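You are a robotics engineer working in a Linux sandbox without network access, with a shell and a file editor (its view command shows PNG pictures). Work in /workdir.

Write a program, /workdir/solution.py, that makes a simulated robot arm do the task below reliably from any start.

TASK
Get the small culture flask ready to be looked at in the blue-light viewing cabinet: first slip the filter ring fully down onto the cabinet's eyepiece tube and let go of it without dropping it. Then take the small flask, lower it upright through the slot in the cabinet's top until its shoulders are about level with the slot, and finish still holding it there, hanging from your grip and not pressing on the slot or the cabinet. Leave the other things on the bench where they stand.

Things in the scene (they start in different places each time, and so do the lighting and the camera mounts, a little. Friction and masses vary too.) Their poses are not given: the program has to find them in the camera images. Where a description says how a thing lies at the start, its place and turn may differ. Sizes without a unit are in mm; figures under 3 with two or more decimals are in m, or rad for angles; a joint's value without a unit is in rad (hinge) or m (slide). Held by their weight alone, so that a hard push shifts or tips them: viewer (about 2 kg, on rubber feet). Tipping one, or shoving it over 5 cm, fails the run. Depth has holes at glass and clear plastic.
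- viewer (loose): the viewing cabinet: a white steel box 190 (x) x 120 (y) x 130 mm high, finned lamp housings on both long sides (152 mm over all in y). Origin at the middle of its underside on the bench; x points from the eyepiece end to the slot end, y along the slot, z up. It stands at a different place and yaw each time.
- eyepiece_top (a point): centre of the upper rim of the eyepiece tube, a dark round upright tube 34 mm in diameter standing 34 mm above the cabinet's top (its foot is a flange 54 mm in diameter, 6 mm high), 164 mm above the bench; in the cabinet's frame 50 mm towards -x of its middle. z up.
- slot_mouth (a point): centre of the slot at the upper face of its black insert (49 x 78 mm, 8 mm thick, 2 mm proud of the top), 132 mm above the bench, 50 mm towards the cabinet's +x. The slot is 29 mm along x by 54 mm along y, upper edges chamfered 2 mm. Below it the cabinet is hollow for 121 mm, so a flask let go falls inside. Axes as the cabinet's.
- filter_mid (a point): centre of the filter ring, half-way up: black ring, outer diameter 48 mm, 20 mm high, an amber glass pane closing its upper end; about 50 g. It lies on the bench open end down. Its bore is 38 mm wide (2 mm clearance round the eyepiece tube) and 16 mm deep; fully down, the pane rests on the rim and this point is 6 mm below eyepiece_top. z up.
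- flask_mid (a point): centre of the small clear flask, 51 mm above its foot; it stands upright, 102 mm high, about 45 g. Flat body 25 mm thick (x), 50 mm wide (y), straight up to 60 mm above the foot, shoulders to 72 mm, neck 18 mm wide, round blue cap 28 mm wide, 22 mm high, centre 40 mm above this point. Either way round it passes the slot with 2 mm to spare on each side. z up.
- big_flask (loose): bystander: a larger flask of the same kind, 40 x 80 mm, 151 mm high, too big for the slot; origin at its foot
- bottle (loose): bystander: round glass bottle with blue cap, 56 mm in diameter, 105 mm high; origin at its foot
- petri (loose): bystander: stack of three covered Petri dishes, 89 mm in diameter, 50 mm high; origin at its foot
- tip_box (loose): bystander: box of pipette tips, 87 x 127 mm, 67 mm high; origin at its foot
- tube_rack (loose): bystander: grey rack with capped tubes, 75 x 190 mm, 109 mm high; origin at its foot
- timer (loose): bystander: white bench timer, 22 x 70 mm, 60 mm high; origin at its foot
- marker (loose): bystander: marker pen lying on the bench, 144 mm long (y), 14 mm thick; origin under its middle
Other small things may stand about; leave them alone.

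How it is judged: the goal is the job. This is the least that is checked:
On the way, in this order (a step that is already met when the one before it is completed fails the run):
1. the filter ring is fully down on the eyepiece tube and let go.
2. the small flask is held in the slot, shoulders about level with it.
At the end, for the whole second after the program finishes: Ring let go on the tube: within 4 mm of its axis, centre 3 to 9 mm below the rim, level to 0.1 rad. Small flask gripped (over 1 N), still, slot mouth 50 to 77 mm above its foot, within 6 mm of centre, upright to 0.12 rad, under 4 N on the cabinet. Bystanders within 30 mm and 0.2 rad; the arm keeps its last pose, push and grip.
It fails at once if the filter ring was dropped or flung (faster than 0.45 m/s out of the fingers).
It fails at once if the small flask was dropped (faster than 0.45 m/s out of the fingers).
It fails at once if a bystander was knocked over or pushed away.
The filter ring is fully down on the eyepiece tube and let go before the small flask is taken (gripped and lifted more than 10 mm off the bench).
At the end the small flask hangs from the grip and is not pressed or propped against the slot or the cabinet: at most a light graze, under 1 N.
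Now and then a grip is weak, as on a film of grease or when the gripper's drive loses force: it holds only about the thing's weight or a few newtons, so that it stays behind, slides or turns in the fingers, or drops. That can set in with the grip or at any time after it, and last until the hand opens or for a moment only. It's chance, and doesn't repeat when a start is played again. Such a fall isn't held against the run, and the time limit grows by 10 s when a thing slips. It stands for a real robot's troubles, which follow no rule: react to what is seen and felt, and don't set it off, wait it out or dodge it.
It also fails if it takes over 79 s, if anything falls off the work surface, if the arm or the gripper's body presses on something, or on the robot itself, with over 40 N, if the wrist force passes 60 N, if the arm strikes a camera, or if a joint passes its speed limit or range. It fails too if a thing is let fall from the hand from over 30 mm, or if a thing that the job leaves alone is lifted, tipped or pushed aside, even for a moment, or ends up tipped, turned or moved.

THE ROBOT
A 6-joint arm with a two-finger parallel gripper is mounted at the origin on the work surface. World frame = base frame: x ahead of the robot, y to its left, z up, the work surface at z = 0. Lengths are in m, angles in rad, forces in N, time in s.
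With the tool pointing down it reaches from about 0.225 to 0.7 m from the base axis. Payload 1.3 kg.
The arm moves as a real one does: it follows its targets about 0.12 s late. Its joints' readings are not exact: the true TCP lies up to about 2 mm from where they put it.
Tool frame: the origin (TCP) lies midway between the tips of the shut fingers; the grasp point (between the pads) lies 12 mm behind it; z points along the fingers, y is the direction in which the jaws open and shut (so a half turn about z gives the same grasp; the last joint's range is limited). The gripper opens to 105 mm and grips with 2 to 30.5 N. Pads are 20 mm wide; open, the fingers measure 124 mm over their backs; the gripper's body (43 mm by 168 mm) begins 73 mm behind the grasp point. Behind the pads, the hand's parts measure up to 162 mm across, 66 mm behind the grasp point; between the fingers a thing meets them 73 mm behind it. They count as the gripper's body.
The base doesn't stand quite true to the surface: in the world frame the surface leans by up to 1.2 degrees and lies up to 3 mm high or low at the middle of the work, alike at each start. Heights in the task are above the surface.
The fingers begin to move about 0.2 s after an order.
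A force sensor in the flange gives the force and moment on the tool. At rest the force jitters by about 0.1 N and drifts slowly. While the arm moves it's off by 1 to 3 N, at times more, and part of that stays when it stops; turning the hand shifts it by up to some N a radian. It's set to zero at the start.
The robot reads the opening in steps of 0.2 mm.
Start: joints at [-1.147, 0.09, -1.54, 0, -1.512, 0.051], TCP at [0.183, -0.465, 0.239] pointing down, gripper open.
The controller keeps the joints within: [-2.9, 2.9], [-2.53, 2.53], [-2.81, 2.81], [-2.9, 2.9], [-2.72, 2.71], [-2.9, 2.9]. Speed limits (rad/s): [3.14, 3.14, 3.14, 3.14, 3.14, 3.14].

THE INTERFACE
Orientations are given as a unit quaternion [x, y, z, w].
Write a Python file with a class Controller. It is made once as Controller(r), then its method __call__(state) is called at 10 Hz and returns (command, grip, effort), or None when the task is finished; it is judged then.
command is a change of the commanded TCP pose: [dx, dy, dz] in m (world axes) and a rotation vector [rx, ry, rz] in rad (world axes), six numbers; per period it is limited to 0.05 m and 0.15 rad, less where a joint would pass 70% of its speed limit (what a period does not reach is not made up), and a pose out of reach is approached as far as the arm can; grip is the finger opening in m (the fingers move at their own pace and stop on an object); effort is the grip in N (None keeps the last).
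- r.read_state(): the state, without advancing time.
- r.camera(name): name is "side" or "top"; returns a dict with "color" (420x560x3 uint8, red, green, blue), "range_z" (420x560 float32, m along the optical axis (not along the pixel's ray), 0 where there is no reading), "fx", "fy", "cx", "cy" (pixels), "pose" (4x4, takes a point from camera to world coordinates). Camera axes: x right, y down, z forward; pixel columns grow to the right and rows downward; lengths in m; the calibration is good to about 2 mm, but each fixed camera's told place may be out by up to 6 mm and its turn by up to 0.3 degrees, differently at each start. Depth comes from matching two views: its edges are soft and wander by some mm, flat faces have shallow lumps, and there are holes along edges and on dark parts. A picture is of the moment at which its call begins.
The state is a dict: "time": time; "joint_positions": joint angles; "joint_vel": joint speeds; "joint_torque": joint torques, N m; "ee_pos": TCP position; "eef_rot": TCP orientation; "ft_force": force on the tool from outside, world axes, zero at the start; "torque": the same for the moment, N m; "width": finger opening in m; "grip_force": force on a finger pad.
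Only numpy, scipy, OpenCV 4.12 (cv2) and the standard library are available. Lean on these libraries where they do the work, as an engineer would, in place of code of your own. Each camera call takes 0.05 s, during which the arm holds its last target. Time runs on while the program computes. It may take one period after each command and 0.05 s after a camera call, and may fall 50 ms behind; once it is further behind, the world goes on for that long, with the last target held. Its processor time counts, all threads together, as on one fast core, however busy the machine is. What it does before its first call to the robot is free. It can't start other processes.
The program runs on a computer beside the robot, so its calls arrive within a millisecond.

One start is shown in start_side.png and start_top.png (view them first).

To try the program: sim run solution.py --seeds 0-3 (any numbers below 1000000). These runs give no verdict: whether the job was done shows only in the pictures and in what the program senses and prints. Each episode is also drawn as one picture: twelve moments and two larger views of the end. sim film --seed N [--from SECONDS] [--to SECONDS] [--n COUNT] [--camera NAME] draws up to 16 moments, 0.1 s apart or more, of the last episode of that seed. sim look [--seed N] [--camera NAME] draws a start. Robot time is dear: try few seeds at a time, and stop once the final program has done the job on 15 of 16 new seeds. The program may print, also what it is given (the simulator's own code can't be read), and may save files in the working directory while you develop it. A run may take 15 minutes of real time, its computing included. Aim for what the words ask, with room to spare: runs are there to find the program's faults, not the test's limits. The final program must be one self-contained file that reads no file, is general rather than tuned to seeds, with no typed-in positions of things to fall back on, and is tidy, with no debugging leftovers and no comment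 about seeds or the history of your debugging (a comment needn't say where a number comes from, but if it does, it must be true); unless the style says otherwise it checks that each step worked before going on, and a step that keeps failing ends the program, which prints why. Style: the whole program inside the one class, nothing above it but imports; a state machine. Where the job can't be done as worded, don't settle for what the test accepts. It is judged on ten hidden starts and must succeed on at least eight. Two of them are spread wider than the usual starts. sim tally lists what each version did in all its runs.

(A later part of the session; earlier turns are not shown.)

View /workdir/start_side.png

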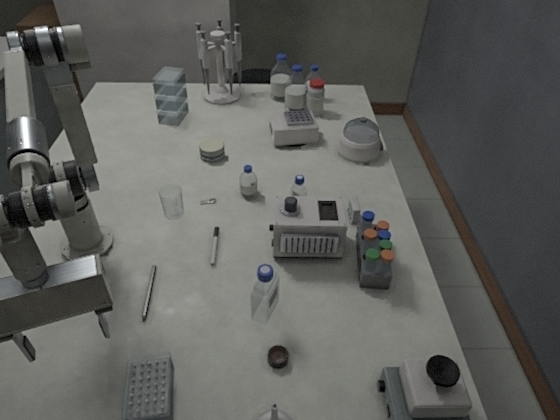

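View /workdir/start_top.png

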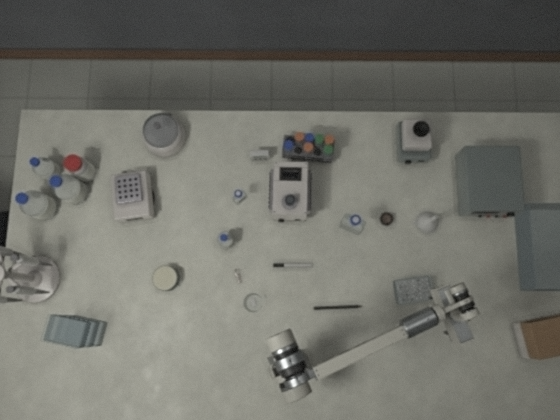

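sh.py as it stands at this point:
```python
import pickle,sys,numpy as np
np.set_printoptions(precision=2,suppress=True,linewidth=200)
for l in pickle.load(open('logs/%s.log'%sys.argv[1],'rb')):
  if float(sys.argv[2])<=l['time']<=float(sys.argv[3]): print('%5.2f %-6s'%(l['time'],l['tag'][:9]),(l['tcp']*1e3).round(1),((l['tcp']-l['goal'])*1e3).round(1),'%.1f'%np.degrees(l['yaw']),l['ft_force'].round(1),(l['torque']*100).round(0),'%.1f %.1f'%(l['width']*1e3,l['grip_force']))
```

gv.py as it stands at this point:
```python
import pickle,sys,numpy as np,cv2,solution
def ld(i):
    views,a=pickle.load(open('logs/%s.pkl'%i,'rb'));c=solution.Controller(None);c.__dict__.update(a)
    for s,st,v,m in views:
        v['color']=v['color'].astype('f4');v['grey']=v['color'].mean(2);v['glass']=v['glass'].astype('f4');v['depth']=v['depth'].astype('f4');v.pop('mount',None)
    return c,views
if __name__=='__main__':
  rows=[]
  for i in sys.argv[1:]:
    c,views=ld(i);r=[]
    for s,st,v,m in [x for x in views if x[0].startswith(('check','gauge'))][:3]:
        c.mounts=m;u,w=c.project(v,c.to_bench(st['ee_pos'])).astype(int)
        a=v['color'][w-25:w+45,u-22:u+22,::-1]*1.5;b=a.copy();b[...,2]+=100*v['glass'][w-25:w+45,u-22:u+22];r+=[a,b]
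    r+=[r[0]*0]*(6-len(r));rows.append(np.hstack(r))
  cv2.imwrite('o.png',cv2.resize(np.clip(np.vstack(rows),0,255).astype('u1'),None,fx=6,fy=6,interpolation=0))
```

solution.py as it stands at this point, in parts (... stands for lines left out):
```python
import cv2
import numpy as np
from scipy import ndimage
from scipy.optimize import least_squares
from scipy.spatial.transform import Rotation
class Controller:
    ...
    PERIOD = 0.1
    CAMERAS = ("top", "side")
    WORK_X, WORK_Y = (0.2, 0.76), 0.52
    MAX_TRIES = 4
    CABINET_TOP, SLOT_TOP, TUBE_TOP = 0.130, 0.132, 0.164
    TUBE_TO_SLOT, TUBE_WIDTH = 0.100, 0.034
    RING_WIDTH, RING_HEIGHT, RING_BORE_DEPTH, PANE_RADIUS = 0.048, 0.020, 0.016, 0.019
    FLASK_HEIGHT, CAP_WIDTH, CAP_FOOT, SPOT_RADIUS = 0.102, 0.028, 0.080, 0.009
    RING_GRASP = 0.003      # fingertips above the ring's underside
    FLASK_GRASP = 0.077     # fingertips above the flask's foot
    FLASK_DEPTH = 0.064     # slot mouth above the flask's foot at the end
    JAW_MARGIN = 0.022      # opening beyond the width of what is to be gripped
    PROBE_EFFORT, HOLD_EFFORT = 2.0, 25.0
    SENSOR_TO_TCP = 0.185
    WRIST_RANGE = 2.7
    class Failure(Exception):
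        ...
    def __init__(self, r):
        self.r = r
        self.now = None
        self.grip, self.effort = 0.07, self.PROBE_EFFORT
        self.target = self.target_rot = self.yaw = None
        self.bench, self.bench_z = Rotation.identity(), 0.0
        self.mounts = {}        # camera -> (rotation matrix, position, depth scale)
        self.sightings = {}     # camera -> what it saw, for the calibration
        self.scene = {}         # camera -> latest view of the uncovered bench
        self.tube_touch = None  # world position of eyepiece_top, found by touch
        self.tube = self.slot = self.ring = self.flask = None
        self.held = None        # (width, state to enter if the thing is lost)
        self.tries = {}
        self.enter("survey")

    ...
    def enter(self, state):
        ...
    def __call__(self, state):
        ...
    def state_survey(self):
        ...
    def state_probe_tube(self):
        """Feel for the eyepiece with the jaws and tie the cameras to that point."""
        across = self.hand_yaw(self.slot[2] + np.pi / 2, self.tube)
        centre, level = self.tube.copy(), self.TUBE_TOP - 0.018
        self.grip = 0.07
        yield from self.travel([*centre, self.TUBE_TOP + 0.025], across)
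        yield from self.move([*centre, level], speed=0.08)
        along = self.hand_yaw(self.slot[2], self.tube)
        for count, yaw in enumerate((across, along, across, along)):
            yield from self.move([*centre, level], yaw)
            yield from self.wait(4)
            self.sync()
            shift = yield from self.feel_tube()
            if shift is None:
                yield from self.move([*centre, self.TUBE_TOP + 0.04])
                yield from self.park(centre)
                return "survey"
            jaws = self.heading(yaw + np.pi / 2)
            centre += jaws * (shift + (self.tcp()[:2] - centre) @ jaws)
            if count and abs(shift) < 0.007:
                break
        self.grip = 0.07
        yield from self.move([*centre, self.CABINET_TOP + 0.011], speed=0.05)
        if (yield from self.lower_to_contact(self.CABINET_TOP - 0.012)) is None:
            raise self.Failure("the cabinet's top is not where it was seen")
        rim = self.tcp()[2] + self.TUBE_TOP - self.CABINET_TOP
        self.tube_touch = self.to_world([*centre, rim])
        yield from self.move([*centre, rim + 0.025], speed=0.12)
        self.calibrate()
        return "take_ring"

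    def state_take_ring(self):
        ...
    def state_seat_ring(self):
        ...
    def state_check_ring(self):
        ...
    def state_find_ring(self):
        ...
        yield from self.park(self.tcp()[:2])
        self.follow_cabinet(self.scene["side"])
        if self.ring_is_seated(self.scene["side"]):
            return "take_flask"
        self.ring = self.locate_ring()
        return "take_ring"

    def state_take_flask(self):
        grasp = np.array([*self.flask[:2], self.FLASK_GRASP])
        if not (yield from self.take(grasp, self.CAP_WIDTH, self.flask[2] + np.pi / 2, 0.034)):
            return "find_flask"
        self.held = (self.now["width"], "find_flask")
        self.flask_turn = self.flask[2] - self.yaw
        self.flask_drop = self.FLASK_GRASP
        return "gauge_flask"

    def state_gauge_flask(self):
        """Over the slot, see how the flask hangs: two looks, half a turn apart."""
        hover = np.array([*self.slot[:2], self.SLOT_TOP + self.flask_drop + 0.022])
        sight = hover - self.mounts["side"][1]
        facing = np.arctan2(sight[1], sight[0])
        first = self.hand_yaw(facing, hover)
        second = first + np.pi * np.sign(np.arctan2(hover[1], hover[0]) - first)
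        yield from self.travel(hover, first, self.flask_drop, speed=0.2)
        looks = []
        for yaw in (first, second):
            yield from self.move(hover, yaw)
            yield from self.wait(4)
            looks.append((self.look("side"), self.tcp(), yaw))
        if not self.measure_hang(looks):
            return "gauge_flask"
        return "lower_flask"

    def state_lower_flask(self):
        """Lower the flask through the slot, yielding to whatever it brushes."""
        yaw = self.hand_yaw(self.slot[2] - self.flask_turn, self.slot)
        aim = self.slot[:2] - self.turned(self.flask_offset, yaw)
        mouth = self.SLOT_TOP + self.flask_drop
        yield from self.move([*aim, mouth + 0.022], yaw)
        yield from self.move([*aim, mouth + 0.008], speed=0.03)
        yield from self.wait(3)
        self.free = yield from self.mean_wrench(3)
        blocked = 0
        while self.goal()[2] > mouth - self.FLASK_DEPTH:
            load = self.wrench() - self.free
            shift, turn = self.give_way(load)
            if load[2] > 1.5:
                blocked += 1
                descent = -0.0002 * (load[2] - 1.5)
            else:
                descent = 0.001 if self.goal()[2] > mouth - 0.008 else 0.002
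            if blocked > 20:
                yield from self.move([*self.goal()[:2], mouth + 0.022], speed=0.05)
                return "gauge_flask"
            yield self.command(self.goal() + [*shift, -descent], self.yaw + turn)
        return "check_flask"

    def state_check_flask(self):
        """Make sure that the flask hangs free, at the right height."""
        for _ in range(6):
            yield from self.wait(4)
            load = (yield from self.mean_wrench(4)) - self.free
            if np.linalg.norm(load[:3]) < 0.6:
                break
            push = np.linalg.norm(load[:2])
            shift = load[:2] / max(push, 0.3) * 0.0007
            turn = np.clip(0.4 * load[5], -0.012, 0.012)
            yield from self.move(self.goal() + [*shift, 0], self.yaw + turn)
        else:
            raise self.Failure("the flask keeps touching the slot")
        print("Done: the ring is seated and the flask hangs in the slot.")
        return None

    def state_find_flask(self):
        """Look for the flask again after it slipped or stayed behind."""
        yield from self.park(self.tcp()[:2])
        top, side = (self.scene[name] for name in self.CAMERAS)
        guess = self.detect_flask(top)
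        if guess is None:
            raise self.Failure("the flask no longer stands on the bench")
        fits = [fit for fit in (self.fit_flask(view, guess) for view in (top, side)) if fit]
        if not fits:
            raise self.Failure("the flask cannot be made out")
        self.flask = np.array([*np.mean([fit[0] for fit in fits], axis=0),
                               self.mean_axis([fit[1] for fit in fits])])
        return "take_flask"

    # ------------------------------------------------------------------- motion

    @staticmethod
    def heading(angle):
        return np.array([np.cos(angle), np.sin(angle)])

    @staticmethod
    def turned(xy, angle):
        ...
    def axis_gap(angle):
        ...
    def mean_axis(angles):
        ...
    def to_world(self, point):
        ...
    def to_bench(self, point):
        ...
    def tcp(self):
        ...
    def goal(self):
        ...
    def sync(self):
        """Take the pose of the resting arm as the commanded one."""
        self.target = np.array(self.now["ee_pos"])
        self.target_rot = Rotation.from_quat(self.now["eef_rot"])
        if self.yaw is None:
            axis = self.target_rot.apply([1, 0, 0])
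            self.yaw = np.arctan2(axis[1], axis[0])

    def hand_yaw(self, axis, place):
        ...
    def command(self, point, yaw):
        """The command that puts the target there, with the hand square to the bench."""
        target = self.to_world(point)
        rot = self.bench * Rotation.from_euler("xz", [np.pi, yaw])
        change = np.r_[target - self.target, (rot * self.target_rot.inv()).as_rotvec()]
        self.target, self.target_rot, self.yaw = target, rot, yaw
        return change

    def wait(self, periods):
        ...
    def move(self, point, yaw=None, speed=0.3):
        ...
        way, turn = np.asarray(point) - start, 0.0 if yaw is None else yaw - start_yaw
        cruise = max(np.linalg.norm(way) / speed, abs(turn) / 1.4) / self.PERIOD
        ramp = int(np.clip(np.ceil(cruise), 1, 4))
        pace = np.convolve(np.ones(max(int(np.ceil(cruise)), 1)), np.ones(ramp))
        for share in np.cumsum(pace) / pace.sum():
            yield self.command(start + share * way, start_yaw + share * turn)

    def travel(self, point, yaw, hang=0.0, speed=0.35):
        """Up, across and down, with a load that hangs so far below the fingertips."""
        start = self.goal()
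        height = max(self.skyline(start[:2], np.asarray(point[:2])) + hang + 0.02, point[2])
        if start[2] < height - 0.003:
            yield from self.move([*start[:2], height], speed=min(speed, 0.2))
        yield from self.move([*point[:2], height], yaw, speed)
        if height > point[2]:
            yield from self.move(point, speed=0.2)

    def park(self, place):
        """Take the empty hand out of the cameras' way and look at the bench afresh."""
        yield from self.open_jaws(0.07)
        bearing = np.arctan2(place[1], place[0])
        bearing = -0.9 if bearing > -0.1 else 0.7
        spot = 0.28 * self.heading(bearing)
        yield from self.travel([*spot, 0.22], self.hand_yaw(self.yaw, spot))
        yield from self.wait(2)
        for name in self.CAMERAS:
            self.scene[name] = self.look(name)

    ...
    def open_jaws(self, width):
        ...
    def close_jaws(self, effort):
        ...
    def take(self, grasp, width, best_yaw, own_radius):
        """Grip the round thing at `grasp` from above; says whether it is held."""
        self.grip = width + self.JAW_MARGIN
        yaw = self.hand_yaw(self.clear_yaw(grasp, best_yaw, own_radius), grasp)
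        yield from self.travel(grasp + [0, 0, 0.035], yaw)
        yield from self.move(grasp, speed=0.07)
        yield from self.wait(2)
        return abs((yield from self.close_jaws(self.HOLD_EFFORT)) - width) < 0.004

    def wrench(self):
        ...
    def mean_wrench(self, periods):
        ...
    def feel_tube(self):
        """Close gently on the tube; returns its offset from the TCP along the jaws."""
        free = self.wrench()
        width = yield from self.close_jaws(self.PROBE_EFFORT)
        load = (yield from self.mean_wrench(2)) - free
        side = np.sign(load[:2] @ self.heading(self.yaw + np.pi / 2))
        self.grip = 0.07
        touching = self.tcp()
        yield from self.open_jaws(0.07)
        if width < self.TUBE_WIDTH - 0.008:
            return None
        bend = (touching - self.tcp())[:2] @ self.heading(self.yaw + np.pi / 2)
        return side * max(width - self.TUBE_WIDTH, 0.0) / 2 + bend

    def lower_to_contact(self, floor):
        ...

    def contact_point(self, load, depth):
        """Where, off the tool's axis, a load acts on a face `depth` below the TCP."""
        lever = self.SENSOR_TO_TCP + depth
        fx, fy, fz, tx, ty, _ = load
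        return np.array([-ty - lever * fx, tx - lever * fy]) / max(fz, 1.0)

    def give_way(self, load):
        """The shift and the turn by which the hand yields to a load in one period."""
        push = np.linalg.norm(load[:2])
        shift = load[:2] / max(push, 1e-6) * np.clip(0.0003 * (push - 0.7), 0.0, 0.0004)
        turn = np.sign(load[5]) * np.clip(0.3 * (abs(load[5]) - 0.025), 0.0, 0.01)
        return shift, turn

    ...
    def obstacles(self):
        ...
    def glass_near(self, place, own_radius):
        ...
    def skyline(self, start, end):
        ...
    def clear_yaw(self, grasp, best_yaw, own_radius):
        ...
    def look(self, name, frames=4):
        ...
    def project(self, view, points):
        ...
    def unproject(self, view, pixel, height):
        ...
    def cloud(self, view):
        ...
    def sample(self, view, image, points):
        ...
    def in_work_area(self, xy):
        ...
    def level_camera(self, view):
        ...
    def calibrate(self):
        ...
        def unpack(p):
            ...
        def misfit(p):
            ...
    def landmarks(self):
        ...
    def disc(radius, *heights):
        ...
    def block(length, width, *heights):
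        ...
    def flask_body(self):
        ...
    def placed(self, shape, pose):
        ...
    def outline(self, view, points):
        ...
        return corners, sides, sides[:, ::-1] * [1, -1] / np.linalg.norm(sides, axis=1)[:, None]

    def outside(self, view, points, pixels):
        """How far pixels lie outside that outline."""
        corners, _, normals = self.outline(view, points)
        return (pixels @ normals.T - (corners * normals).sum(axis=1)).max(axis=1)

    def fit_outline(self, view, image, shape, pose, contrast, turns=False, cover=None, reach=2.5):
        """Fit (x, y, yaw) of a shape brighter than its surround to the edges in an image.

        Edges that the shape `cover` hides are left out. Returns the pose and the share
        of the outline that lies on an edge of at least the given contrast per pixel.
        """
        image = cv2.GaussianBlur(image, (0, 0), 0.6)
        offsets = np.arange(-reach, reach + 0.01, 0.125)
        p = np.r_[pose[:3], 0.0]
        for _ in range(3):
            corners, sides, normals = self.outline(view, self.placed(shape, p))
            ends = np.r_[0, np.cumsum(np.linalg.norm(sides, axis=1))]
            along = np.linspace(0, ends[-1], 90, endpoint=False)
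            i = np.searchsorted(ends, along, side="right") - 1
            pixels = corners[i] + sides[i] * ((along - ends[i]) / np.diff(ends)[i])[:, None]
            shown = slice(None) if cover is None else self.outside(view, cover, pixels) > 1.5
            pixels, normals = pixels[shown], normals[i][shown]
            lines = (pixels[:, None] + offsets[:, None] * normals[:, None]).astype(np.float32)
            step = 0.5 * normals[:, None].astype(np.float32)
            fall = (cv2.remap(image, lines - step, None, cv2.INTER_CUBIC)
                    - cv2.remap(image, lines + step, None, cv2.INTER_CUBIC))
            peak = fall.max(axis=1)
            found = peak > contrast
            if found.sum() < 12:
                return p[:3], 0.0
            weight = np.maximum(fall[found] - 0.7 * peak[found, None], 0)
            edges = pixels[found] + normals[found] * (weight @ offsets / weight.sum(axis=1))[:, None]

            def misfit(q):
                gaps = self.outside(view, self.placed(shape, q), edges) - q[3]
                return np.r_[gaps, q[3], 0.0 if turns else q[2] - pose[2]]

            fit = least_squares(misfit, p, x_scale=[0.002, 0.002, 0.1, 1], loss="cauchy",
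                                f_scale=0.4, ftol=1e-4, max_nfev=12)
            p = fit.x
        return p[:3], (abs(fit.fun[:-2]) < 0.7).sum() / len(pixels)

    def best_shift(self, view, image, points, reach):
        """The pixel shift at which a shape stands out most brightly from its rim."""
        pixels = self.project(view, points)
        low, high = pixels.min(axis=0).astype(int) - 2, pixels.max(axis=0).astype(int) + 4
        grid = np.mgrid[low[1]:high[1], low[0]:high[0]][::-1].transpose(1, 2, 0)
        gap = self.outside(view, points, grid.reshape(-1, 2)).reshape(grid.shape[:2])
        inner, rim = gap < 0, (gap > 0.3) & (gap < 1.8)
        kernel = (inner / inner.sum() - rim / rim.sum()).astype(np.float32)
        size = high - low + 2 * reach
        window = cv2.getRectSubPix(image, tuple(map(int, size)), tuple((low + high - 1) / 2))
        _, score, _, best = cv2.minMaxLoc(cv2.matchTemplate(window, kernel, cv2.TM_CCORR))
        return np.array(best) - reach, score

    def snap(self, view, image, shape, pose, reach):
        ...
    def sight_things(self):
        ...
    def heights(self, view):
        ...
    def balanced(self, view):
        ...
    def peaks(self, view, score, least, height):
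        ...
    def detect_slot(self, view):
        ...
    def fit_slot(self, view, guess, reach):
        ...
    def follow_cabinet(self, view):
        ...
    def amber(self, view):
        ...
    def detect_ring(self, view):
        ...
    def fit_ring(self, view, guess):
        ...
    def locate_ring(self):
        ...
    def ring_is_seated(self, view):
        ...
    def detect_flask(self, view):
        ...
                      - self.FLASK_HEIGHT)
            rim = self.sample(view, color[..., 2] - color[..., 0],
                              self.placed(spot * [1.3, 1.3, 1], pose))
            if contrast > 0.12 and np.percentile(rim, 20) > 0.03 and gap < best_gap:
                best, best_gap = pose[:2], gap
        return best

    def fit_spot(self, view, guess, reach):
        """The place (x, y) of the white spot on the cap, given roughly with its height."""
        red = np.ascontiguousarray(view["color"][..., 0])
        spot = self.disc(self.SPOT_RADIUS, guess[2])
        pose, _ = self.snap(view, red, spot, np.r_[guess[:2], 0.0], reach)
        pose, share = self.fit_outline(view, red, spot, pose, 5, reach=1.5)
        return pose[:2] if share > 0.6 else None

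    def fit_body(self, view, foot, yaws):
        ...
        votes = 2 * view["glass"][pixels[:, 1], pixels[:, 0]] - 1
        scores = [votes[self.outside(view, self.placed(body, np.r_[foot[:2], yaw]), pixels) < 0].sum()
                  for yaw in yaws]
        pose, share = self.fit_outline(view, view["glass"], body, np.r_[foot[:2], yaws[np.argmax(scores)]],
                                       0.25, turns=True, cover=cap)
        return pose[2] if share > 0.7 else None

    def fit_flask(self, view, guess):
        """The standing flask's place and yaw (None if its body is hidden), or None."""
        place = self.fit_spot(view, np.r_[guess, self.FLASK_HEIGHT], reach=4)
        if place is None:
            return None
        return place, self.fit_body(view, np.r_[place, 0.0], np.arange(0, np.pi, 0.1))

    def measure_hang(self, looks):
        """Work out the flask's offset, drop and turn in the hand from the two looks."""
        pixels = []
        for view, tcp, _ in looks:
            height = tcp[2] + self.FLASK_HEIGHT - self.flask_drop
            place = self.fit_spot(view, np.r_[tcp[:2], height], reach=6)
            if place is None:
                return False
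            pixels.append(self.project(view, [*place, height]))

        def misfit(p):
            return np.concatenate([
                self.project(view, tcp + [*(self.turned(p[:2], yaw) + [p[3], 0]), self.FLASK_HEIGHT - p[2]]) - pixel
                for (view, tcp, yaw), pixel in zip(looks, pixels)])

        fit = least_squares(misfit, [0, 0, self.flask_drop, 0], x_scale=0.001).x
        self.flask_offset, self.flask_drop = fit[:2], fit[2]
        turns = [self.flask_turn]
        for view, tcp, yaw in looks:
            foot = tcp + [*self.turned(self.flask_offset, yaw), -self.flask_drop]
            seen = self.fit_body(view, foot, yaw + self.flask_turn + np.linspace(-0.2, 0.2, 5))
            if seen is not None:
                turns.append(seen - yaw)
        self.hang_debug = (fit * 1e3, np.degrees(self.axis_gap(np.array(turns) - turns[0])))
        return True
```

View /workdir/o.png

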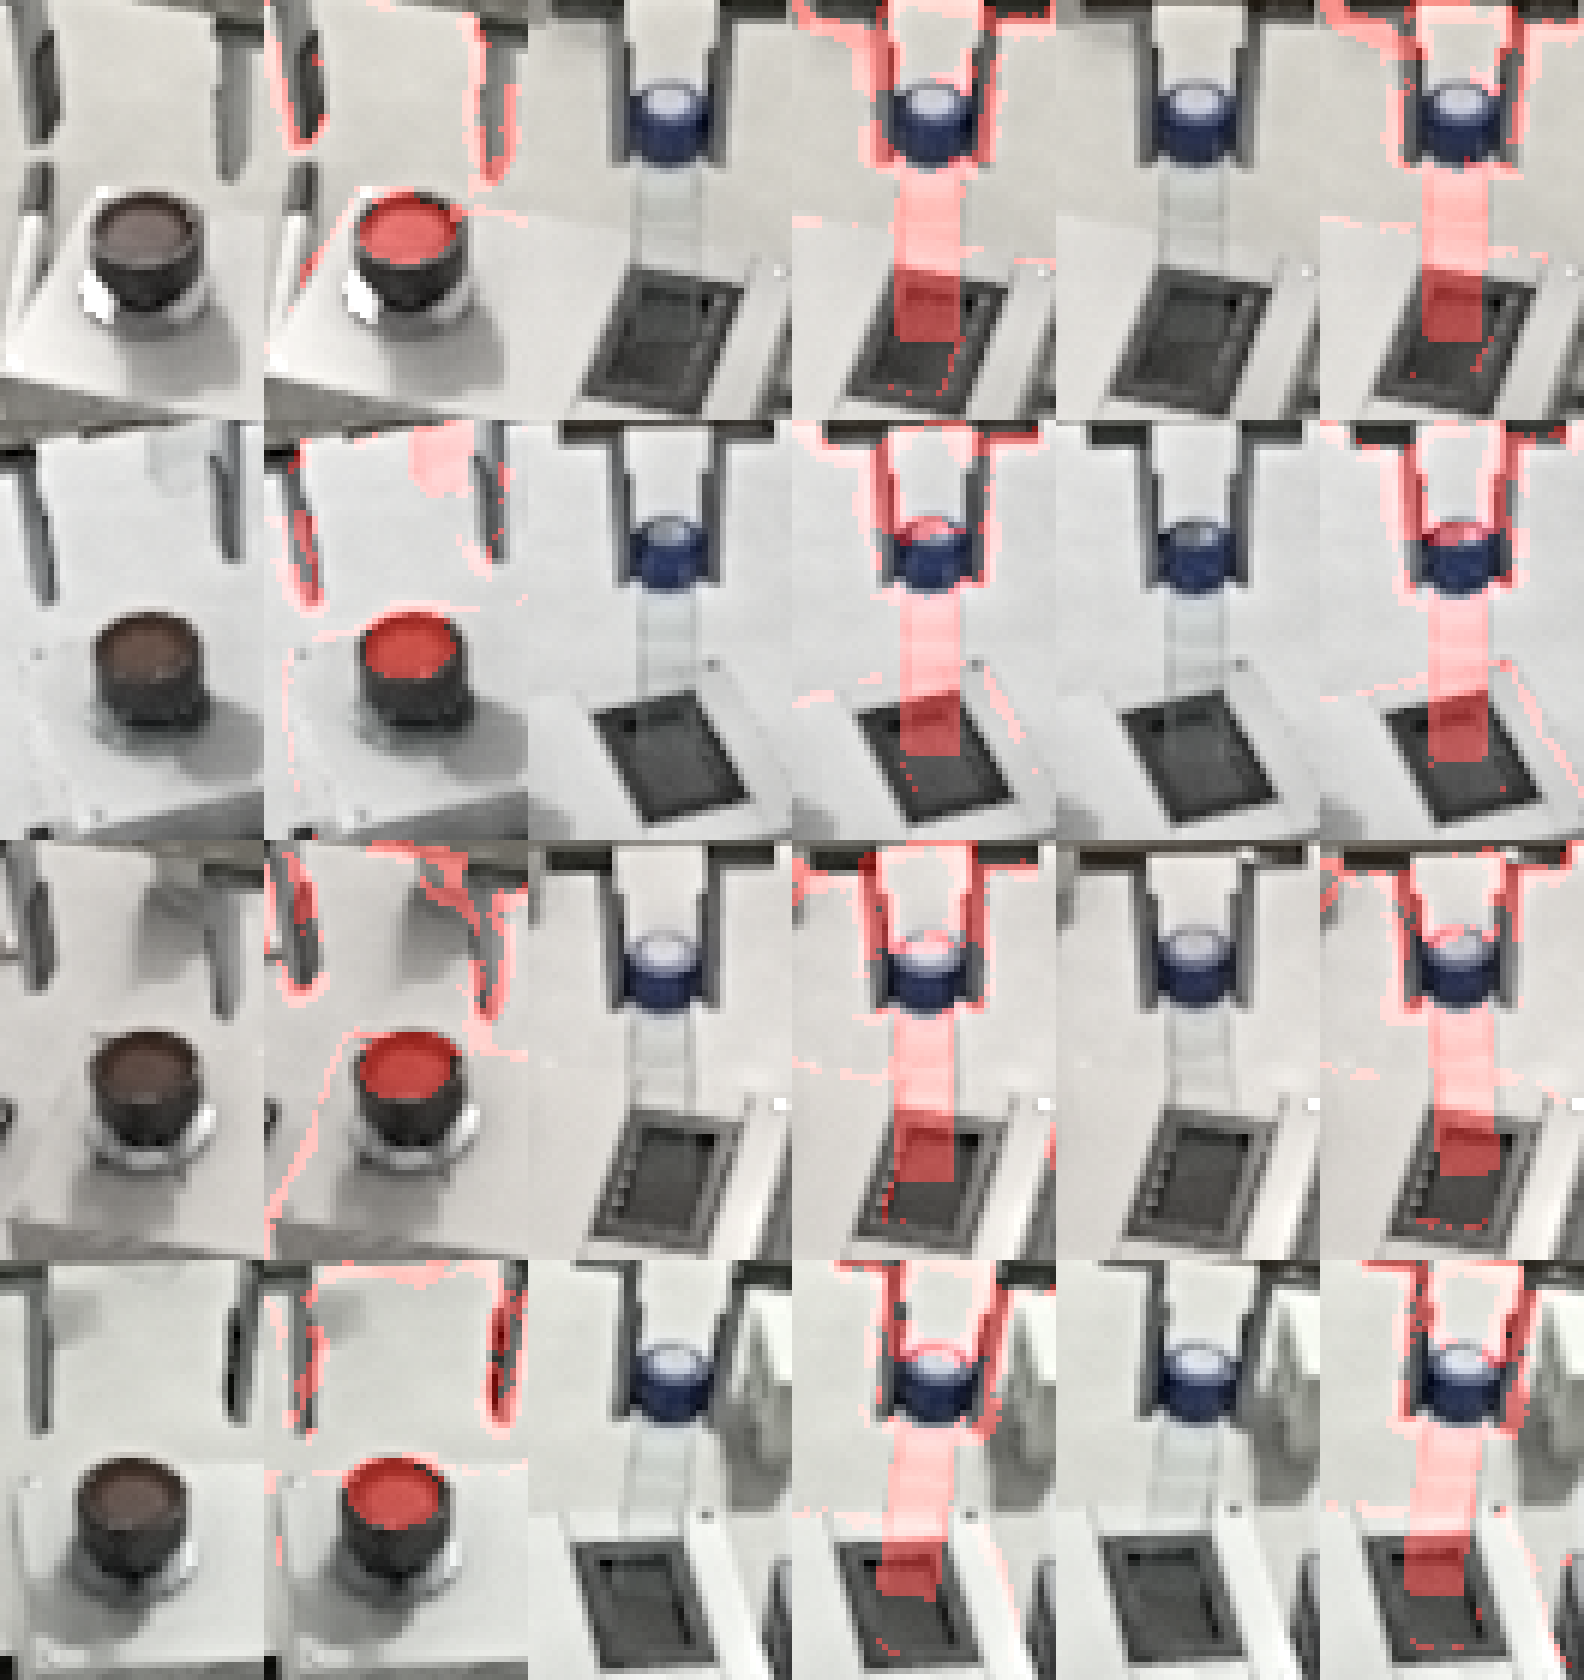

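```bash
cd /workdir; python3 - <<'E'
s=open('solution.py').read()
def between(a,b,new):
    global s
    i=s.index(a);j=s.index(b,i) if b else len(s);s=s[:i]+new+s[j:]
def rep(a,b):
    global s
    assert s.count(a)==1,a;s=s.replace(a,b)
between("    def state_take_flask","    def state_find_flask",'''    def state_take_flask(self):
        grasp = np.array([*self.flask[:2], self.FLASK_GRASP])
        if not (yield from self.take(grasp, self.CAP_WIDTH, self.flask[2] + np.pi / 2, 0.034)):
            return "find_flask"
        self.held = (self.now["width"], "find_flask")
        self.hang = np.array([0, 0, self.FLASK_GRASP, self.flask[2] - self.yaw, 0, 0])
        return "gauge_flask"

    def state_gauge_flask(self):
        """Turn the flask half round above the slot to see how it hangs in the hand."""
        hover = np.array([*self.slot[:2], self.SLOT_TOP + self.hang[2] + 0.022])
        last = self.hand_yaw(self.slot[2] - self.hang[3], hover)
        other = last + np.pi * np.sign(np.arctan2(hover[1], hover[0]) - last)
        first = self.hand_yaw(last, hover, clip=True)
        yield from self.lean_hand([0, 0])
        yield from self.travel(hover, last, self.hang[2], speed=0.2)
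        yield from self.wait(2)
        looks = []
        for count, command in enumerate(self.move(hover, other)):
            if count % 2 == 0:
                looks.append((self.look("side", frames=1), self.tcp(), self.true_yaw()))
            yield command
        yield from self.wait(2)
        looks.append((self.look("side", frames=1), self.tcp(), self.true_yaw()))
        return "enter_slot" if self.measure_hang(looks) else "gauge_flask"

    def state_enter_slot(self):
        """Bring the flask's foot into the slot; if it lands on an edge, move off that edge."""
        yaw = self.hand_yaw(self.slot[2] - self.hang[3], self.slot)
        aim = self.slot[:2] - self.turned(self.hang[:2], yaw)
        mouth = self.SLOT_TOP + self.hang[2]
        yield from self.lean_hand(-self.hang[4:])
        yield from self.move([*aim, mouth + 0.022], yaw)
        for _ in range(4):
            yield from self.move([*aim, mouth + 0.007], speed=0.03)
            yield from self.wait(2)
            self.free = yield from self.mean_wrench(3)
            if (yield from self.lower_to_contact(mouth - 0.010)) is None:
                return "lower_flask"
            load = (yield from self.mean_wrench(3)) - self.free
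            contact = self.turned(self.contact_point(load, self.hang[2]), -self.slot[2])
            yield from self.move([*aim, mouth + 0.012], speed=0.04)
            edge = contact / [0.0125, 0.025]
            edge = np.sign(edge) * (abs(edge) > 0.7 * abs(edge).max())
            aim -= self.turned(0.0014 * edge, self.slot[2])
        yield from self.move([*aim, mouth + 0.022], speed=0.04)
        return "gauge_flask"

    def state_lower_flask(self):
        """Lower the flask to its shoulders, giving way to any wall that it brushes."""
        while self.goal()[2] > self.SLOT_TOP + self.hang[2] - self.FLASK_DEPTH:
            load = self.wrench() - self.free
            if load[2] > 3.0:
                mouth = self.SLOT_TOP + self.hang[2]
                yield from self.move([*self.goal()[:2], mouth + 0.022], speed=0.04)
                return "gauge_flask"
            push = self.wall_push(load)
            shift = 0.0002 * push / np.linalg.norm(push) if np.linalg.norm(push) > 0.35 else [0, 0]
            yield self.command(self.goal() + [*shift, -0.002], self.yaw)
        return "check_flask"

    def state_check_flask(self):
        """Make sure that the flask hangs free and at the right height."""
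        for _ in range(6):
            yield from self.wait(4)
            load = (yield from self.mean_wrench(4)) - self.free
            push = self.wall_push(load)
            depth = self.depth_in_slot(self.look("side"))
            if np.linalg.norm(push) > 0.3:
                yield from self.move(self.goal() + [*(0.0006 * push / np.linalg.norm(push)), 0])
            elif abs(load[5]) > 0.03:
                yield from self.move(self.goal(), self.yaw + 0.015 * np.sign(load[5]))
            elif depth is None:
                continue
            elif depth > self.FLASK_DEPTH + 0.005 or load[2] > 1.0:
                rise = max(depth - self.FLASK_DEPTH, 0.003)
                yield from self.move(self.goal() + [0, 0, rise], speed=0.02)
            else:
                print("Done: the ring is seated and the flask hangs in the slot.")
                return None
        raise self.Failure("the flask does not come to hang freely in the slot")

''')
rep("        first = self.hand_yaw(last, hover, clip=True)\n","")
rep('''        last = self.hand_yaw(self.slot[2] - self.hang[3], hover)
        other = last + np.pi * np.sign(np.arctan2(hover[1], hover[0]) - last)
''','''        first = self.hand_yaw(self.slot[2] - self.hang[3], hover)
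        bearing = np.arctan2(hover[1], hover[0])
        last = np.clip(first + np.pi * np.sign(bearing - first),
                       bearing - self.WRIST_RANGE, bearing + self.WRIST_RANGE)
''')
rep("self.travel(hover, last,","self.travel(hover, first,");rep("self.move(hover, other)","self.move(hover, last)")
between("    def give_way","    # ------",'''    def wall_push(self, load):
        """The slot's sideways force on the flask, from the moment, which jitters less."""
        return np.array([-load[4], load[3]]) / (self.SENSOR_TO_TCP + self.tcp()[2] - self.SLOT_TOP)

''')
rep('''        rot = self.bench * Rotation.from_euler("xz", [np.pi, yaw])
''','''        rot = (self.bench * Rotation.from_rotvec([0, 0, yaw])
               * Rotation.from_rotvec([*self.lean, 0]) * Rotation.from_rotvec([np.pi, 0, 0]))
''')
rep("with the hand square to the bench.","with the hand at that yaw.")
rep('''    def travel(self''','''    def lean_hand(self, lean):
        """Lean the hand off the bench's normal by that rotation about its own x and y."""
        steps = int(np.ceil(np.linalg.norm(lean - self.lean) / 0.03))
        for self.lean in np.linspace(self.lean, lean, steps + 1)[1:]:
            yield self.command(self.goal(), self.yaw)

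    def travel(self''')
rep('''        yield from self.open_jaws(0.07)
        bearing''','''        yield from self.open_jaws(0.07)
        yield from self.lean_hand([0, 0])
        bearing''')
rep('''        self.target = self.target_rot = self.yaw = None
''','''        self.target = self.target_rot = self.yaw = None
        self.lean = np.zeros(2)
''')
rep('''        self.held = None        #''','''        self.hang = None        # flask in the hand: x, y, foot below the TCP, yaw, tilts about x, y
        self.free = None        # the wrench with the flask hanging free
        self.held = None        #''')
rep('''            axis = self.target_rot.apply([1, 0, 0])
            self.yaw = np.arctan2(axis[1], axis[0])
''','''            self.yaw = self.true_yaw()

    def true_yaw(self):
        axis = (self.bench.inv() * Rotation.from_quat(self.now["eef_rot"])).apply([1, 0, 0])
        return np.arctan2(axis[1], axis[0])
''')
rep('''        yield from self.move([*centre, level], speed=0.08)
''','''        yield from self.move([*centre, level], speed=0.08)
        yield from self.wait(6)
        self.sync()
''')
rep('''            yield from self.move([*centre, level], yaw)
            yield from self.wait(4)
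            self.sync()
''','''            if count:
                yield from self.move([*centre, level], yaw)
                yield from self.wait(3)
''')
rep('''        return abs((yield from self.close_jaws(self.HOLD_EFFORT)) - width) < 0.004
''','''        opening = yield from self.close_jaws(self.HOLD_EFFORT)
        self.sync()
        return abs(opening - width) < 0.004
''')
between("    def fit_outline","    def best_shift",'''    def find_edges(self, view, image, points, contrast, reach, cover=None):
        """Where an image falls off most steeply near the outline of a bright shape.

        Returns those pixels and how many were sought; what `cover` hides is left out.
        """
        corners, sides, normals = self.outline(view, points)
        ends = np.r_[0, np.cumsum(np.linalg.norm(sides, axis=1))]
        along = np.linspace(0, ends[-1], 90, endpoint=False)
        i = np.searchsorted(ends, along, side="right") - 1
        pixels = corners[i] + sides[i] * ((along - ends[i]) / np.diff(ends)[i])[:, None]
        shown = slice(None) if cover is None else self.outside(view, cover, pixels) > 1.5
        pixels, normals = pixels[shown], normals[i][shown]
        offsets = np.arange(-reach, reach + 0.01, 0.125)
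        lines = (pixels[:, None] + offsets[:, None] * normals[:, None]).astype(np.float32)
        step = 0.5 * normals[:, None].astype(np.float32)
        fall = (cv2.remap(image, lines - step, None, cv2.INTER_CUBIC)
                - cv2.remap(image, lines + step, None, cv2.INTER_CUBIC))
        peak = fall.max(axis=1)
        found = peak > contrast
        weight = np.maximum(fall[found] - 0.7 * peak[found, None], 0)
        shifts = weight @ offsets / weight.sum(axis=1)
        return pixels[found] + normals[found] * shifts[:, None], len(pixels)

    def fit_outline(self, view, image, shape, pose, contrast, turns=False, cover=None, reach=2.5):
        """Fit (x, y, yaw) of a bright shape; also returns the share of its outline that fits."""
        def misfit(q):
            gaps = self.outside(view, self.placed(shape, q), edges) - q[3]
            return np.r_[gaps, q[3], 0.0 if turns else q[2] - pose[2]]

        image = cv2.GaussianBlur(image, (0, 0), 0.6)
        p = np.r_[pose[:3], 0.0]
        for _ in range(3):
            edges, sought = self.find_edges(view, image, self.placed(shape, p), contrast, reach, cover)
            if len(edges) < 12:
                return p[:3], 0.0
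            fit = least_squares(misfit, p, x_scale=[0.002, 0.002, 0.1, 1], loss="cauchy",
                                f_scale=0.4, ftol=1e-4, max_nfev=12)
            p = fit.x
        return p[:3], (abs(fit.fun[:-2]) < 0.7).sum() / sought

''')
between("    def fit_spot",None,'''    def fit_flask(self, view, guess):
        """The standing flask's place and yaw (None if its body is hidden), or None."""
        red = np.ascontiguousarray(view["color"][..., 0])
        spot = self.disc(self.SPOT_RADIUS, self.FLASK_HEIGHT)
        pose, _ = self.snap(view, red, spot, np.r_[guess, 0.0], reach=4)
        pose, share = self.fit_outline(view, red, spot, pose, 5, reach=1.5)
        if share < 0.6:
            return None
        place, body = pose[:2], self.flask_body()
        cap = self.placed(self.disc(self.CAP_WIDTH / 2, self.CAP_FOOT, self.FLASK_HEIGHT), pose)
        middle = self.project(view, [*place, 0.035]).astype(int)
        pixels = np.mgrid[-28:29, -28:29].reshape(2, -1).T + middle
        pixels = pixels[self.outside(view, cap, pixels) > 1]
        votes = 2 * ndimage.map_coordinates(view["glass"], pixels.T[::-1], order=0) - 1
        pose = max((np.r_[place, yaw] for yaw in np.arange(0, np.pi, 0.1)),
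                   key=lambda p: votes[self.outside(view, self.placed(body, p), pixels) < 0].sum())
        pose, share = self.fit_outline(view, view["glass"], body, pose, 0.25, turns=True, cover=cap)
        return place, pose[2] if share > 0.7 else None

    def hanging(self, shape, hang, tcp, yaw):
        """A shape given in the flask's frame, as it hangs from an upright hand."""
        local = self.placed(shape, hang[[0, 1, 3]]) - [0, 0, hang[2]]
        return self.placed(local @ cv2.Rodrigues(np.r_[hang[4:6], 0])[0].T, [*tcp[:2], yaw]) + [0, 0, tcp[2]]

    def measure_hang(self, looks):
        """Fit the flask's pose in the hand to its outline in all the looks together."""
        body, fingers = self.block(0.025, 0.050, 0.0, 0.060), self.disc(0.03, -0.004, 0.03)
        images = [cv2.GaussianBlur(cv2.morphologyEx(view["glass"], cv2.MORPH_OPEN, np.ones((3, 3))),
                                   (0, 0), 0.6) for view, _, _ in looks]
        start = np.r_[0, 0, self.hang[2:4], np.zeros(5)]
        spread = np.array([0.002, 0.0005, 0.01, 0.05, 0.05, 0.05, 0.5, 0.5, 0.5])

        def misfit(q):
            gaps = [self.outside(view, self.hanging(body, q, tcp, yaw), pixels + q[6:8]) - q[8]
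                    for (view, tcp, yaw), pixels in zip(looks, edges)]
            return np.r_[np.concatenate(gaps), 0.5 * (q - start) / spread]

        p = start
        for reach in (6, 4, 2.5, 2):
            edges, sought = zip(*(
                self.find_edges(view, image, self.hanging(body, p, tcp, yaw), 0.25, reach, fingers + tcp)
                for image, (view, tcp, yaw) in zip(images, looks)))
            fit = least_squares(misfit, p, x_scale=spread, loss="soft_l1", f_scale=0.4,
                                ftol=1e-3, max_nfev=6)
            p = fit.x
        self.hang_debug = (p * [1e3, 1e3, 1e3, 0, 57.3, 57.3, 1, 1, 1], np.degrees(p[3] - start[3]),
                           (abs(fit.fun[:-len(p)]) < 0.8).sum() / sum(sought))
        if (abs(fit.fun[:-len(p)]) < 0.8).sum() < 0.55 * sum(sought):
            return False
        self.hang = p[:6]
        return True

    def depth_in_slot(self, view):
        """How far the flask's foot is below the slot's mouth, judged by its blue cap."""
        color = view["color"]
        blue = (color[..., 2] - color[..., 0]) / (color[..., 2] + color[..., 0] + 20)
        cap = self.disc(self.CAP_WIDTH / 2 - 0.002, self.CAP_FOOT, self.FLASK_HEIGHT)
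        cap += [*self.slot[:2], self.SLOT_TOP - self.FLASK_DEPTH]
        shift, score = self.best_shift(view, blue, cap, reach=6)
        middle = cap.mean(axis=0)
        per_metre = (self.project(view, middle - [0, 0, 0.01]) - self.project(view, middle))[1] / 0.01
        self.depth_debug = (shift, score)
        return self.FLASK_DEPTH + shift[1] / per_metre if score > 0.04 else None
''')
open('solution.py','w').write(s)
w=open('wrap.txt').read()
w=w.replace("if state == 'lower_flask': x = 'hang %s %s' % s.hang_debug","if state == 'enter_slot': x = 'hang %s turn %.2f share %.2f' % s.hang_debug")
w=w.replace("'flask_turn','flask_drop','flask_offset'","'hang'").replace("< 22","< 19")
w=w.replace("L = [l['ft_force']-s.free[:3] for l in s.log if l['tag'] == 'lower_flask' and hasattr(s, 'free')][-32:]","L = [(l['torque']-s.free[3:])/.22 for l in s.log if l['tag'] == 'lower_flask'][-32:]")
w=w.replace("s.wrench()-getattr(s, 'free', 0))","s.wrench()-(0 if s.free is None else s.free), getattr(s,'depth_debug',''))\n            print('weak', [(round(l['time'],1), round(l['grip_force'],1)) for l in h if l['grip_force'] < 20][:25])")
open('wrap.txt','w').write(w)
open('walls.txt','w').write('''
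_B2 = Controller
class Controller(_B2):
    def state_check_flask(s):
        yield from super().state_check_flask()
        home = s.goal(); t0 = s.tcp(); out = []
        for a in (0, np.pi, np.pi/2, -np.pi/2):
            d = s.heading(s.slot[2]+a); free = yield from s.mean_wrench(2)
            for i in range(25):
                yield s.command(s.goal()+[*(d*.00025), 0], s.yaw)
                f = -s.wall_push(s.wrench()-free)@d
                if f > .4: break
            out.append((s.tcp()-t0)[:2]@d*1e3)
            yield from s.move(home); yield from s.wait(5)
        print('walls +x -x +y -y', np.array(out))
''')
E
cat solution.py wrap.txt walls.txt > dev.py; sim run dev.py --seeds 1-4 | grep -v drawn
```

```text
seed 1: ran (48.73 s, 0.42 s of it while the program computed)
  peaks (forces smoothed over 0.04 s; joint_speed as a share of its limit): {'wrist_N': 7.63, 'joint_speed': 0.64}
  printed:
    0.0 probe_tube slot [555.01 -14.58  15.51] ring [616.13 230.94   0.  ] flask [473.78 292.79] yaws [118.82 118.8 ]
    10.8 take_ring touch-seen [ 1.7  -4.66  1.99] bench [-0.83 -0.26  0.  ] 0.2
    14.9 seat_ring w 46.9 f 25.0
    22.3 check_ring 
    22.5 take_flask 
    26.2 gauge_flask w 27.5 f 25.0
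    32.9 enter_slot hang [ 0.81 -0.55 76.64 -0.    0.6  -0.12  0.28  0.09 -0.24] turn -1.04 share 0.87
    36.4 lower_flask 
    39.0 check_flask 
    Done: the ring is seated and the flask hangs in the slot.
    walls +x -x +y -y [1.84 2.22 1.44 2.75]
    47.4 end id 526899844 min grip 25.0 max load [0.07 0.06 0.12] last [-0.15 -0.33 -0.14 -0.01  0.01  0.  ] (array([3, 0]), 0.08593989163637161)
    weak []
seed 2: ran (50.62 s, 0.32 s of it while the program computed)
  peaks (forces smoothed over 0.04 s; joint_speed as a share of its limit): {'wrist_N': 7.7, 'joint_speed': 0.57}
  printed:
    0.0 probe_tube slot [ 520.94 -101.22  -13.9 ] ring [606.39 392.06   0.  ] flask [ 510.3  -249.45] yaws [41.22 40.08]
    10.5 take_ring touch-seen [-6.85 -3.86  0.47] bench [-0.88 -0.38  0.  ] 0.4
    15.0 seat_ring w 46.9 f 25.0
    23.4 check_ring 
    23.6 take_flask 
    27.1 gauge_flask w 27.5 f 24.9
    33.1 enter_slot hang [ 1.15 -0.28 76.15  0.   -1.35 -0.21  0.45  0.18 -0.34] turn 0.46 share 0.90
    36.6 lower_flask 
    39.2 check_flask 
    Done: the ring is seated and the flask hangs in the slot.
    walls +x -x +y -y [1.86 2.11 1.44 2.78]
    49.3 end id 575007100 min grip 24.9 max load [0.05 0.11 0.06] last [-0.13  0.22 -0.36  0.01 -0.01 -0.01] (array([-1,  0]), 0.07680542021989822)
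    weak []
seed 3: ran (51.53 s, 0.33 s of it while the program computed)
  peaks (forces smoothed over 0.04 s; joint_speed as a share of its limit): {'wrist_N': 5.44, 'joint_speed': 0.62}
  printed:
    0.0 probe_tube slot [671.06 -74.63   2.78] ring [346.14 281.91   0.  ] flask [604.91 298.  ] yaws [49.62 50.  ]
    10.8 take_ring touch-seen [-0.72  0.37  0.28] bench [-1.08 -0.25  0.  ] -0.0
    15.0 seat_ring w 47.7 f 25.0
    23.1 check_ring 
    23.3 take_flask 
    27.1 gauge_flask w 27.5 f 25.0
    34.2 enter_slot hang [-0.59 -0.48 75.15  0.    1.03  0.02  0.52  0.17 -0.3 ] turn 0.19 share 0.85
    37.7 lower_flask 
    40.3 check_flask 
    Done: the ring is seated and the flask hangs in the slot.
    walls +x -x +y -y [2.47 1.4  2.28 1.88]
    50.2 end id 407465400 min grip 25.0 max load [0.06 0.06 0.05] last [-0.17  0.04 -0.31  0.   -0.    0.  ] (array([2, 0]), 0.06757689267396927)
    weak []
seed 4: ran (47.73 s, 0.42 s of it while the program computed)
  peaks (forces smoothed over 0.04 s; joint_speed as a share of its limit): {'wrist_N': 6.45, 'joint_speed': 0.42}
  printed:
    0.0 probe_tube slot [583.64 -41.69 -14.41] ring [427.09 292.17   0.  ] flask [ 579.81 -254.88] yaws [161.4  161.78]
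    10.7 take_ring touch-seen [ 1.55 -0.46  2.83] bench [-0.87 -0.13  0.  ] 0.0
    14.5 seat_ring w 47.9 f 25.0
    21.9 check_ring 
    22.1 take_flask 
    25.6 gauge_flask w 27.5 f 25.0
    32.0 enter_slot hang [-0.84 -0.19 76.33 -0.   -0.11  0.33  0.48  0.16 -0.31] turn -0.95 share 0.88
    35.5 lower_flask 
    38.1 check_flask 
    Done: the ring is seated and the flask hangs in the slot.
    walls +x -x +y -y [2.58 1.5  1.84 2.34]
    46.4 end id 420135747 min grip 25.0 max load [0.1  0.08 0.06] last [-0.32 -0.28 -0.51 -0.01  0.01  0.  ] (array([2, 1]), 0.07180337607860565)
    weak []
4 run
```

```bash
cd /workdir; python3 sh.py 575007100 19.2 23.3; cat > g2.py <<'E'
from gv import *
r=[]
for i in sys.argv[1:]:
    c,views=ld(i)
    s,st,v,m=views[-1];print(s,len(views));c.mounts=m;u,w=c.project(v,c.to_bench(st['ee_pos'])).astype(int)
    a=v['color'][w-25:w+25,u-22:u+22,::-1];b=np.dstack([(a[...,0]-a[...,2])*5+30]*3);r.append(np.vstack([a*1.5,b]))
cv2.imwrite('o.png',cv2.resize(np.clip(np.hstack(r),0,255).astype('u1'),None,fx=7,fy=7,interpolation=0))
E
python3 g2.py 526899844 575007100 407465400 420135747
```

View /workdir/o.png

```text
19.27 seat_ring [417.8 -79.5 191.4] [1.  1.7 5.3] -103.8 [-0.7 -1.7  0. ] [-1.  0.  2.] 46.9 25.0
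19.37 seat_ring [416.8 -80.6 188.5] [0.  0.6 4.1] -103.8 [-0.6 -0.9 -0.7] [2. 1. 0.] 46.9 25.0
19.47 seat_ring [416.7 -80.8 187. ] [-0.1  0.4  5.2] -103.8 [-0.3 -0.8 -0.2] [1. 1. 1.] 46.9 25.0
19.57 seat_ring [416.9 -80.9 185.6] [0.1 0.3 7.4] -103.8 [-0.8 -0.8 -0.6] [ 3. -1.  1.] 46.9 25.0
19.67 seat_ring [417.  -81.  183.6] [0.2 0.2 8. ] -103.8 [-0.6 -1.1 -0.2] [ 2. -1.  1.] 46.9 25.0
19.77 seat_ring [416.9 -81.1 180.4] [0.1 0.1 6.6] -103.8 [-0.4 -0.9  0. ] [2. 1. 2.] 46.9 25.0
19.87 seat_ring [416.7 -81.1 177. ] [-0.1  0.1  4. ] -103.8 [-1.1 -0.4 -0.6] [ 2. -0.  2.] 46.9 25.0
19.97 seat_ring [416.6 -81.1 174.6] [-0.1  0.1  2.7] -103.8 [-0.8 -0.7 -1.1] [2. 1. 0.] 46.9 25.0
20.07 seat_ring [416.7 -81.2 173.3] [-0.1  0.   2.5] -103.8 [-0.6 -0.8 -0.2] [2. 1. 2.] 46.9 25.0
20.17 seat_ring [416.8 -81.2 172.2] [-0.   0.   2.5] -103.8 [-0.9 -1.2 -0.4] [ 3. -1.  2.] 46.9 25.0
20.27 seat_ring [416.8 -81.2 171. ] [-0.   0.   2.4] -103.8 [-0.8 -0.5 -0.8] [ 2. -2.  2.] 46.9 25.0
20.37 seat_ring [416.7 -81.2 169.8] [-0.1  0.   2.3] -103.8 [-1.1 -1.  -0.7] [ 1. -1.  2.] 46.9 25.0
20.47 seat_ring [416.7 -81.1 168.7] [-0.1  0.   2.3] -103.8 [-0.8 -0.6 -0.4] [2. 0. 2.] 46.9 25.0
20.57 seat_ring [416.7 -81.1 167.6] [-0.1  0.   2.3] -103.8 [-0.8 -0.9 -0.2] [2. 1. 1.] 46.9 25.0
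20.67 seat_ring [417.  -81.2 167.1] [ 0.2 -0.   2.9] -103.8 [-1.  -1.3  0.7] [-18.  12.   0.] 46.9 25.0
20.77 seat_ring [416.6 -81.4 165.4] [-0.2 -0.2  2.3] -103.8 [-0.9 -1.9  0.1] [-21.  10.   1.] 46.9 25.0
20.87 seat_ring [416.5 -81.4 164.1] [-0.3 -0.2  2.1] -103.8 [-1.3 -2.9  0. ] [-26.   8.   1.] 46.9 25.0
20.97 seat_ring [416.6 -81.4 163. ] [-0.2 -0.2  2.1] -103.8 [-1.1 -2.8  0.4] [-28.  12.   1.] 46.9 25.0
21.07 seat_ring [416.6 -81.4 162. ] [-0.2 -0.2  2.2] -103.8 [-1.6 -2.2  0.4] [-33.  15.   1.] 46.9 25.0
21.17 seat_ring [416.6 -81.3 160.9] [-0.2 -0.2  2.2] -103.8 [-1.8 -2.8  0.6] [-37.  19.   2.] 46.9 25.0
21.27 seat_ring [416.6 -81.3 159.8] [-0.2 -0.2  2.2] -103.8 [-2.2 -2.9  0.3] [-41.  21.   2.] 46.9 25.0
21.37 seat_ring [416.6 -81.4 158.7] [-0.2 -0.2  2.2] -103.8 [-2.1 -3.   0.3] [-41.  22.   2.] 46.9 25.0
21.47 seat_ring [416.6 -81.4 157.6] [-0.2 -0.2  2.2] -103.8 [-2.3 -3.4  0.4] [-43.  24.   1.] 46.9 25.0
21.57 seat_ring [416.6 -81.4 156.5] [-0.2 -0.2  2.2] -103.8 [-2.2 -3.7  0.4] [-48.  26.   1.] 46.9 25.0
21.67 seat_ring [416.6 -81.4 155.4] [-0.2 -0.2  2.2] -103.8 [-2.7 -3.7  1.2] [-50.  29.   1.] 46.9 25.0
21.77 seat_ring [416.6 -81.4 154.3] [-0.2 -0.2  2.2] -103.8 [-2.4 -4.2  0.9] [-54.  31.   1.] 46.9 25.0
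21.87 seat_ring [416.6 -81.4 153.3] [-0.2 -0.2  2.3] -103.8 [-2.3 -4.8  0.9] [-57.  33.   2.] 46.9 25.0
21.97 seat_ring [416.6 -81.4 152.2] [-0.2 -0.2  2.3] -103.8 [-2.9 -5.1  1.1] [-62.  35.   1.] 46.9 25.0
22.07 seat_ring [416.7 -81.4 151.7] [-0.  0.  0.] -103.8 [-4.4 -4.8  4.5] [-57.  70.  -1.] 46.9 25.0
22.17 seat_ring [416.9 -81.5 151.7] [ 0.2 -0.1 -0. ] -103.8 [-5.  -4.2  6. ] [-49.  79.  -1.] 46.9 25.0
22.27 seat_ring [416.9 -81.5 151.7] [ 0.2 -0.1 -0. ] -103.8 [-4.3 -3.6  5.6] [-43.  69.  -1.] 46.9 25.0
22.37 seat_ring [416.9 -81.5 151.7] [ 0.2 -0.1 -0. ] -103.8 [-4.4 -3.6  5.7] [-42.  70.  -1.] 46.9 25.0
22.47 seat_ring [416.9 -81.1 151.4] [ 0.2  0.3 -0.3] -103.8 [-0.8 -1.2 -0.2] [3. 0. 3.] 61.0 0.0
22.57 seat_ring [416.9 -81.1 151.4] [ 0.2  0.3 -3.2] -103.8 [-0.7 -1.4 -0. ] [ 2. -0.  2.] 68.8 0.0
22.67 seat_ring [416.8 -81.1 151.4] [ 0.1  0.3 -8.9] -103.8 [-0.7 -1.3  0.1] [ 1. -1.  2.] 69.9 0.0
22.77 seat_ring [414.9 -80.9 151.5] [ -1.9   0.4 -17.3] -103.8 [-1.5 -1.4 -0.2] [2. 0. 2.] 69.9 0.0
22.87 seat_ring [414.3 -80.9 155.5] [ -2.4   0.4 -24.8] -103.8 [-1.  -1.  -0.4] [ 1. -1.  1.] 69.9 0.0
22.97 seat_ring [415.2 -81.1 165.1] [ -1.6   0.1 -26.7] -103.8 [-1.8 -1.2 -1.4] [ 1. -0.  2.] 69.9 0.0
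23.07 seat_ring [416.1 -81.5 177.7] [ -0.7  -0.2 -22.7] -103.8 [-1.3 -0.3 -1. ] [ 1. -1.  3.] 69.9 0.0
23.17 seat_ring [416.7 -81.7 190. ] [ -0.1  -0.5 -16.2] -103.8 [-0.5 -1.2  0.3] [ 1. -2.  1.] 69.9 0.0
23.27 seat_ring [416.9 -81.7 199.3] [ 0.2 -0.5 -9.7] -103.8 [-0.2 -1.2  0. ] [ 3. -0.  1.] 69.9 0.0
check_flask 18
check_flask 19
check_flask 19
check_flask 18
```

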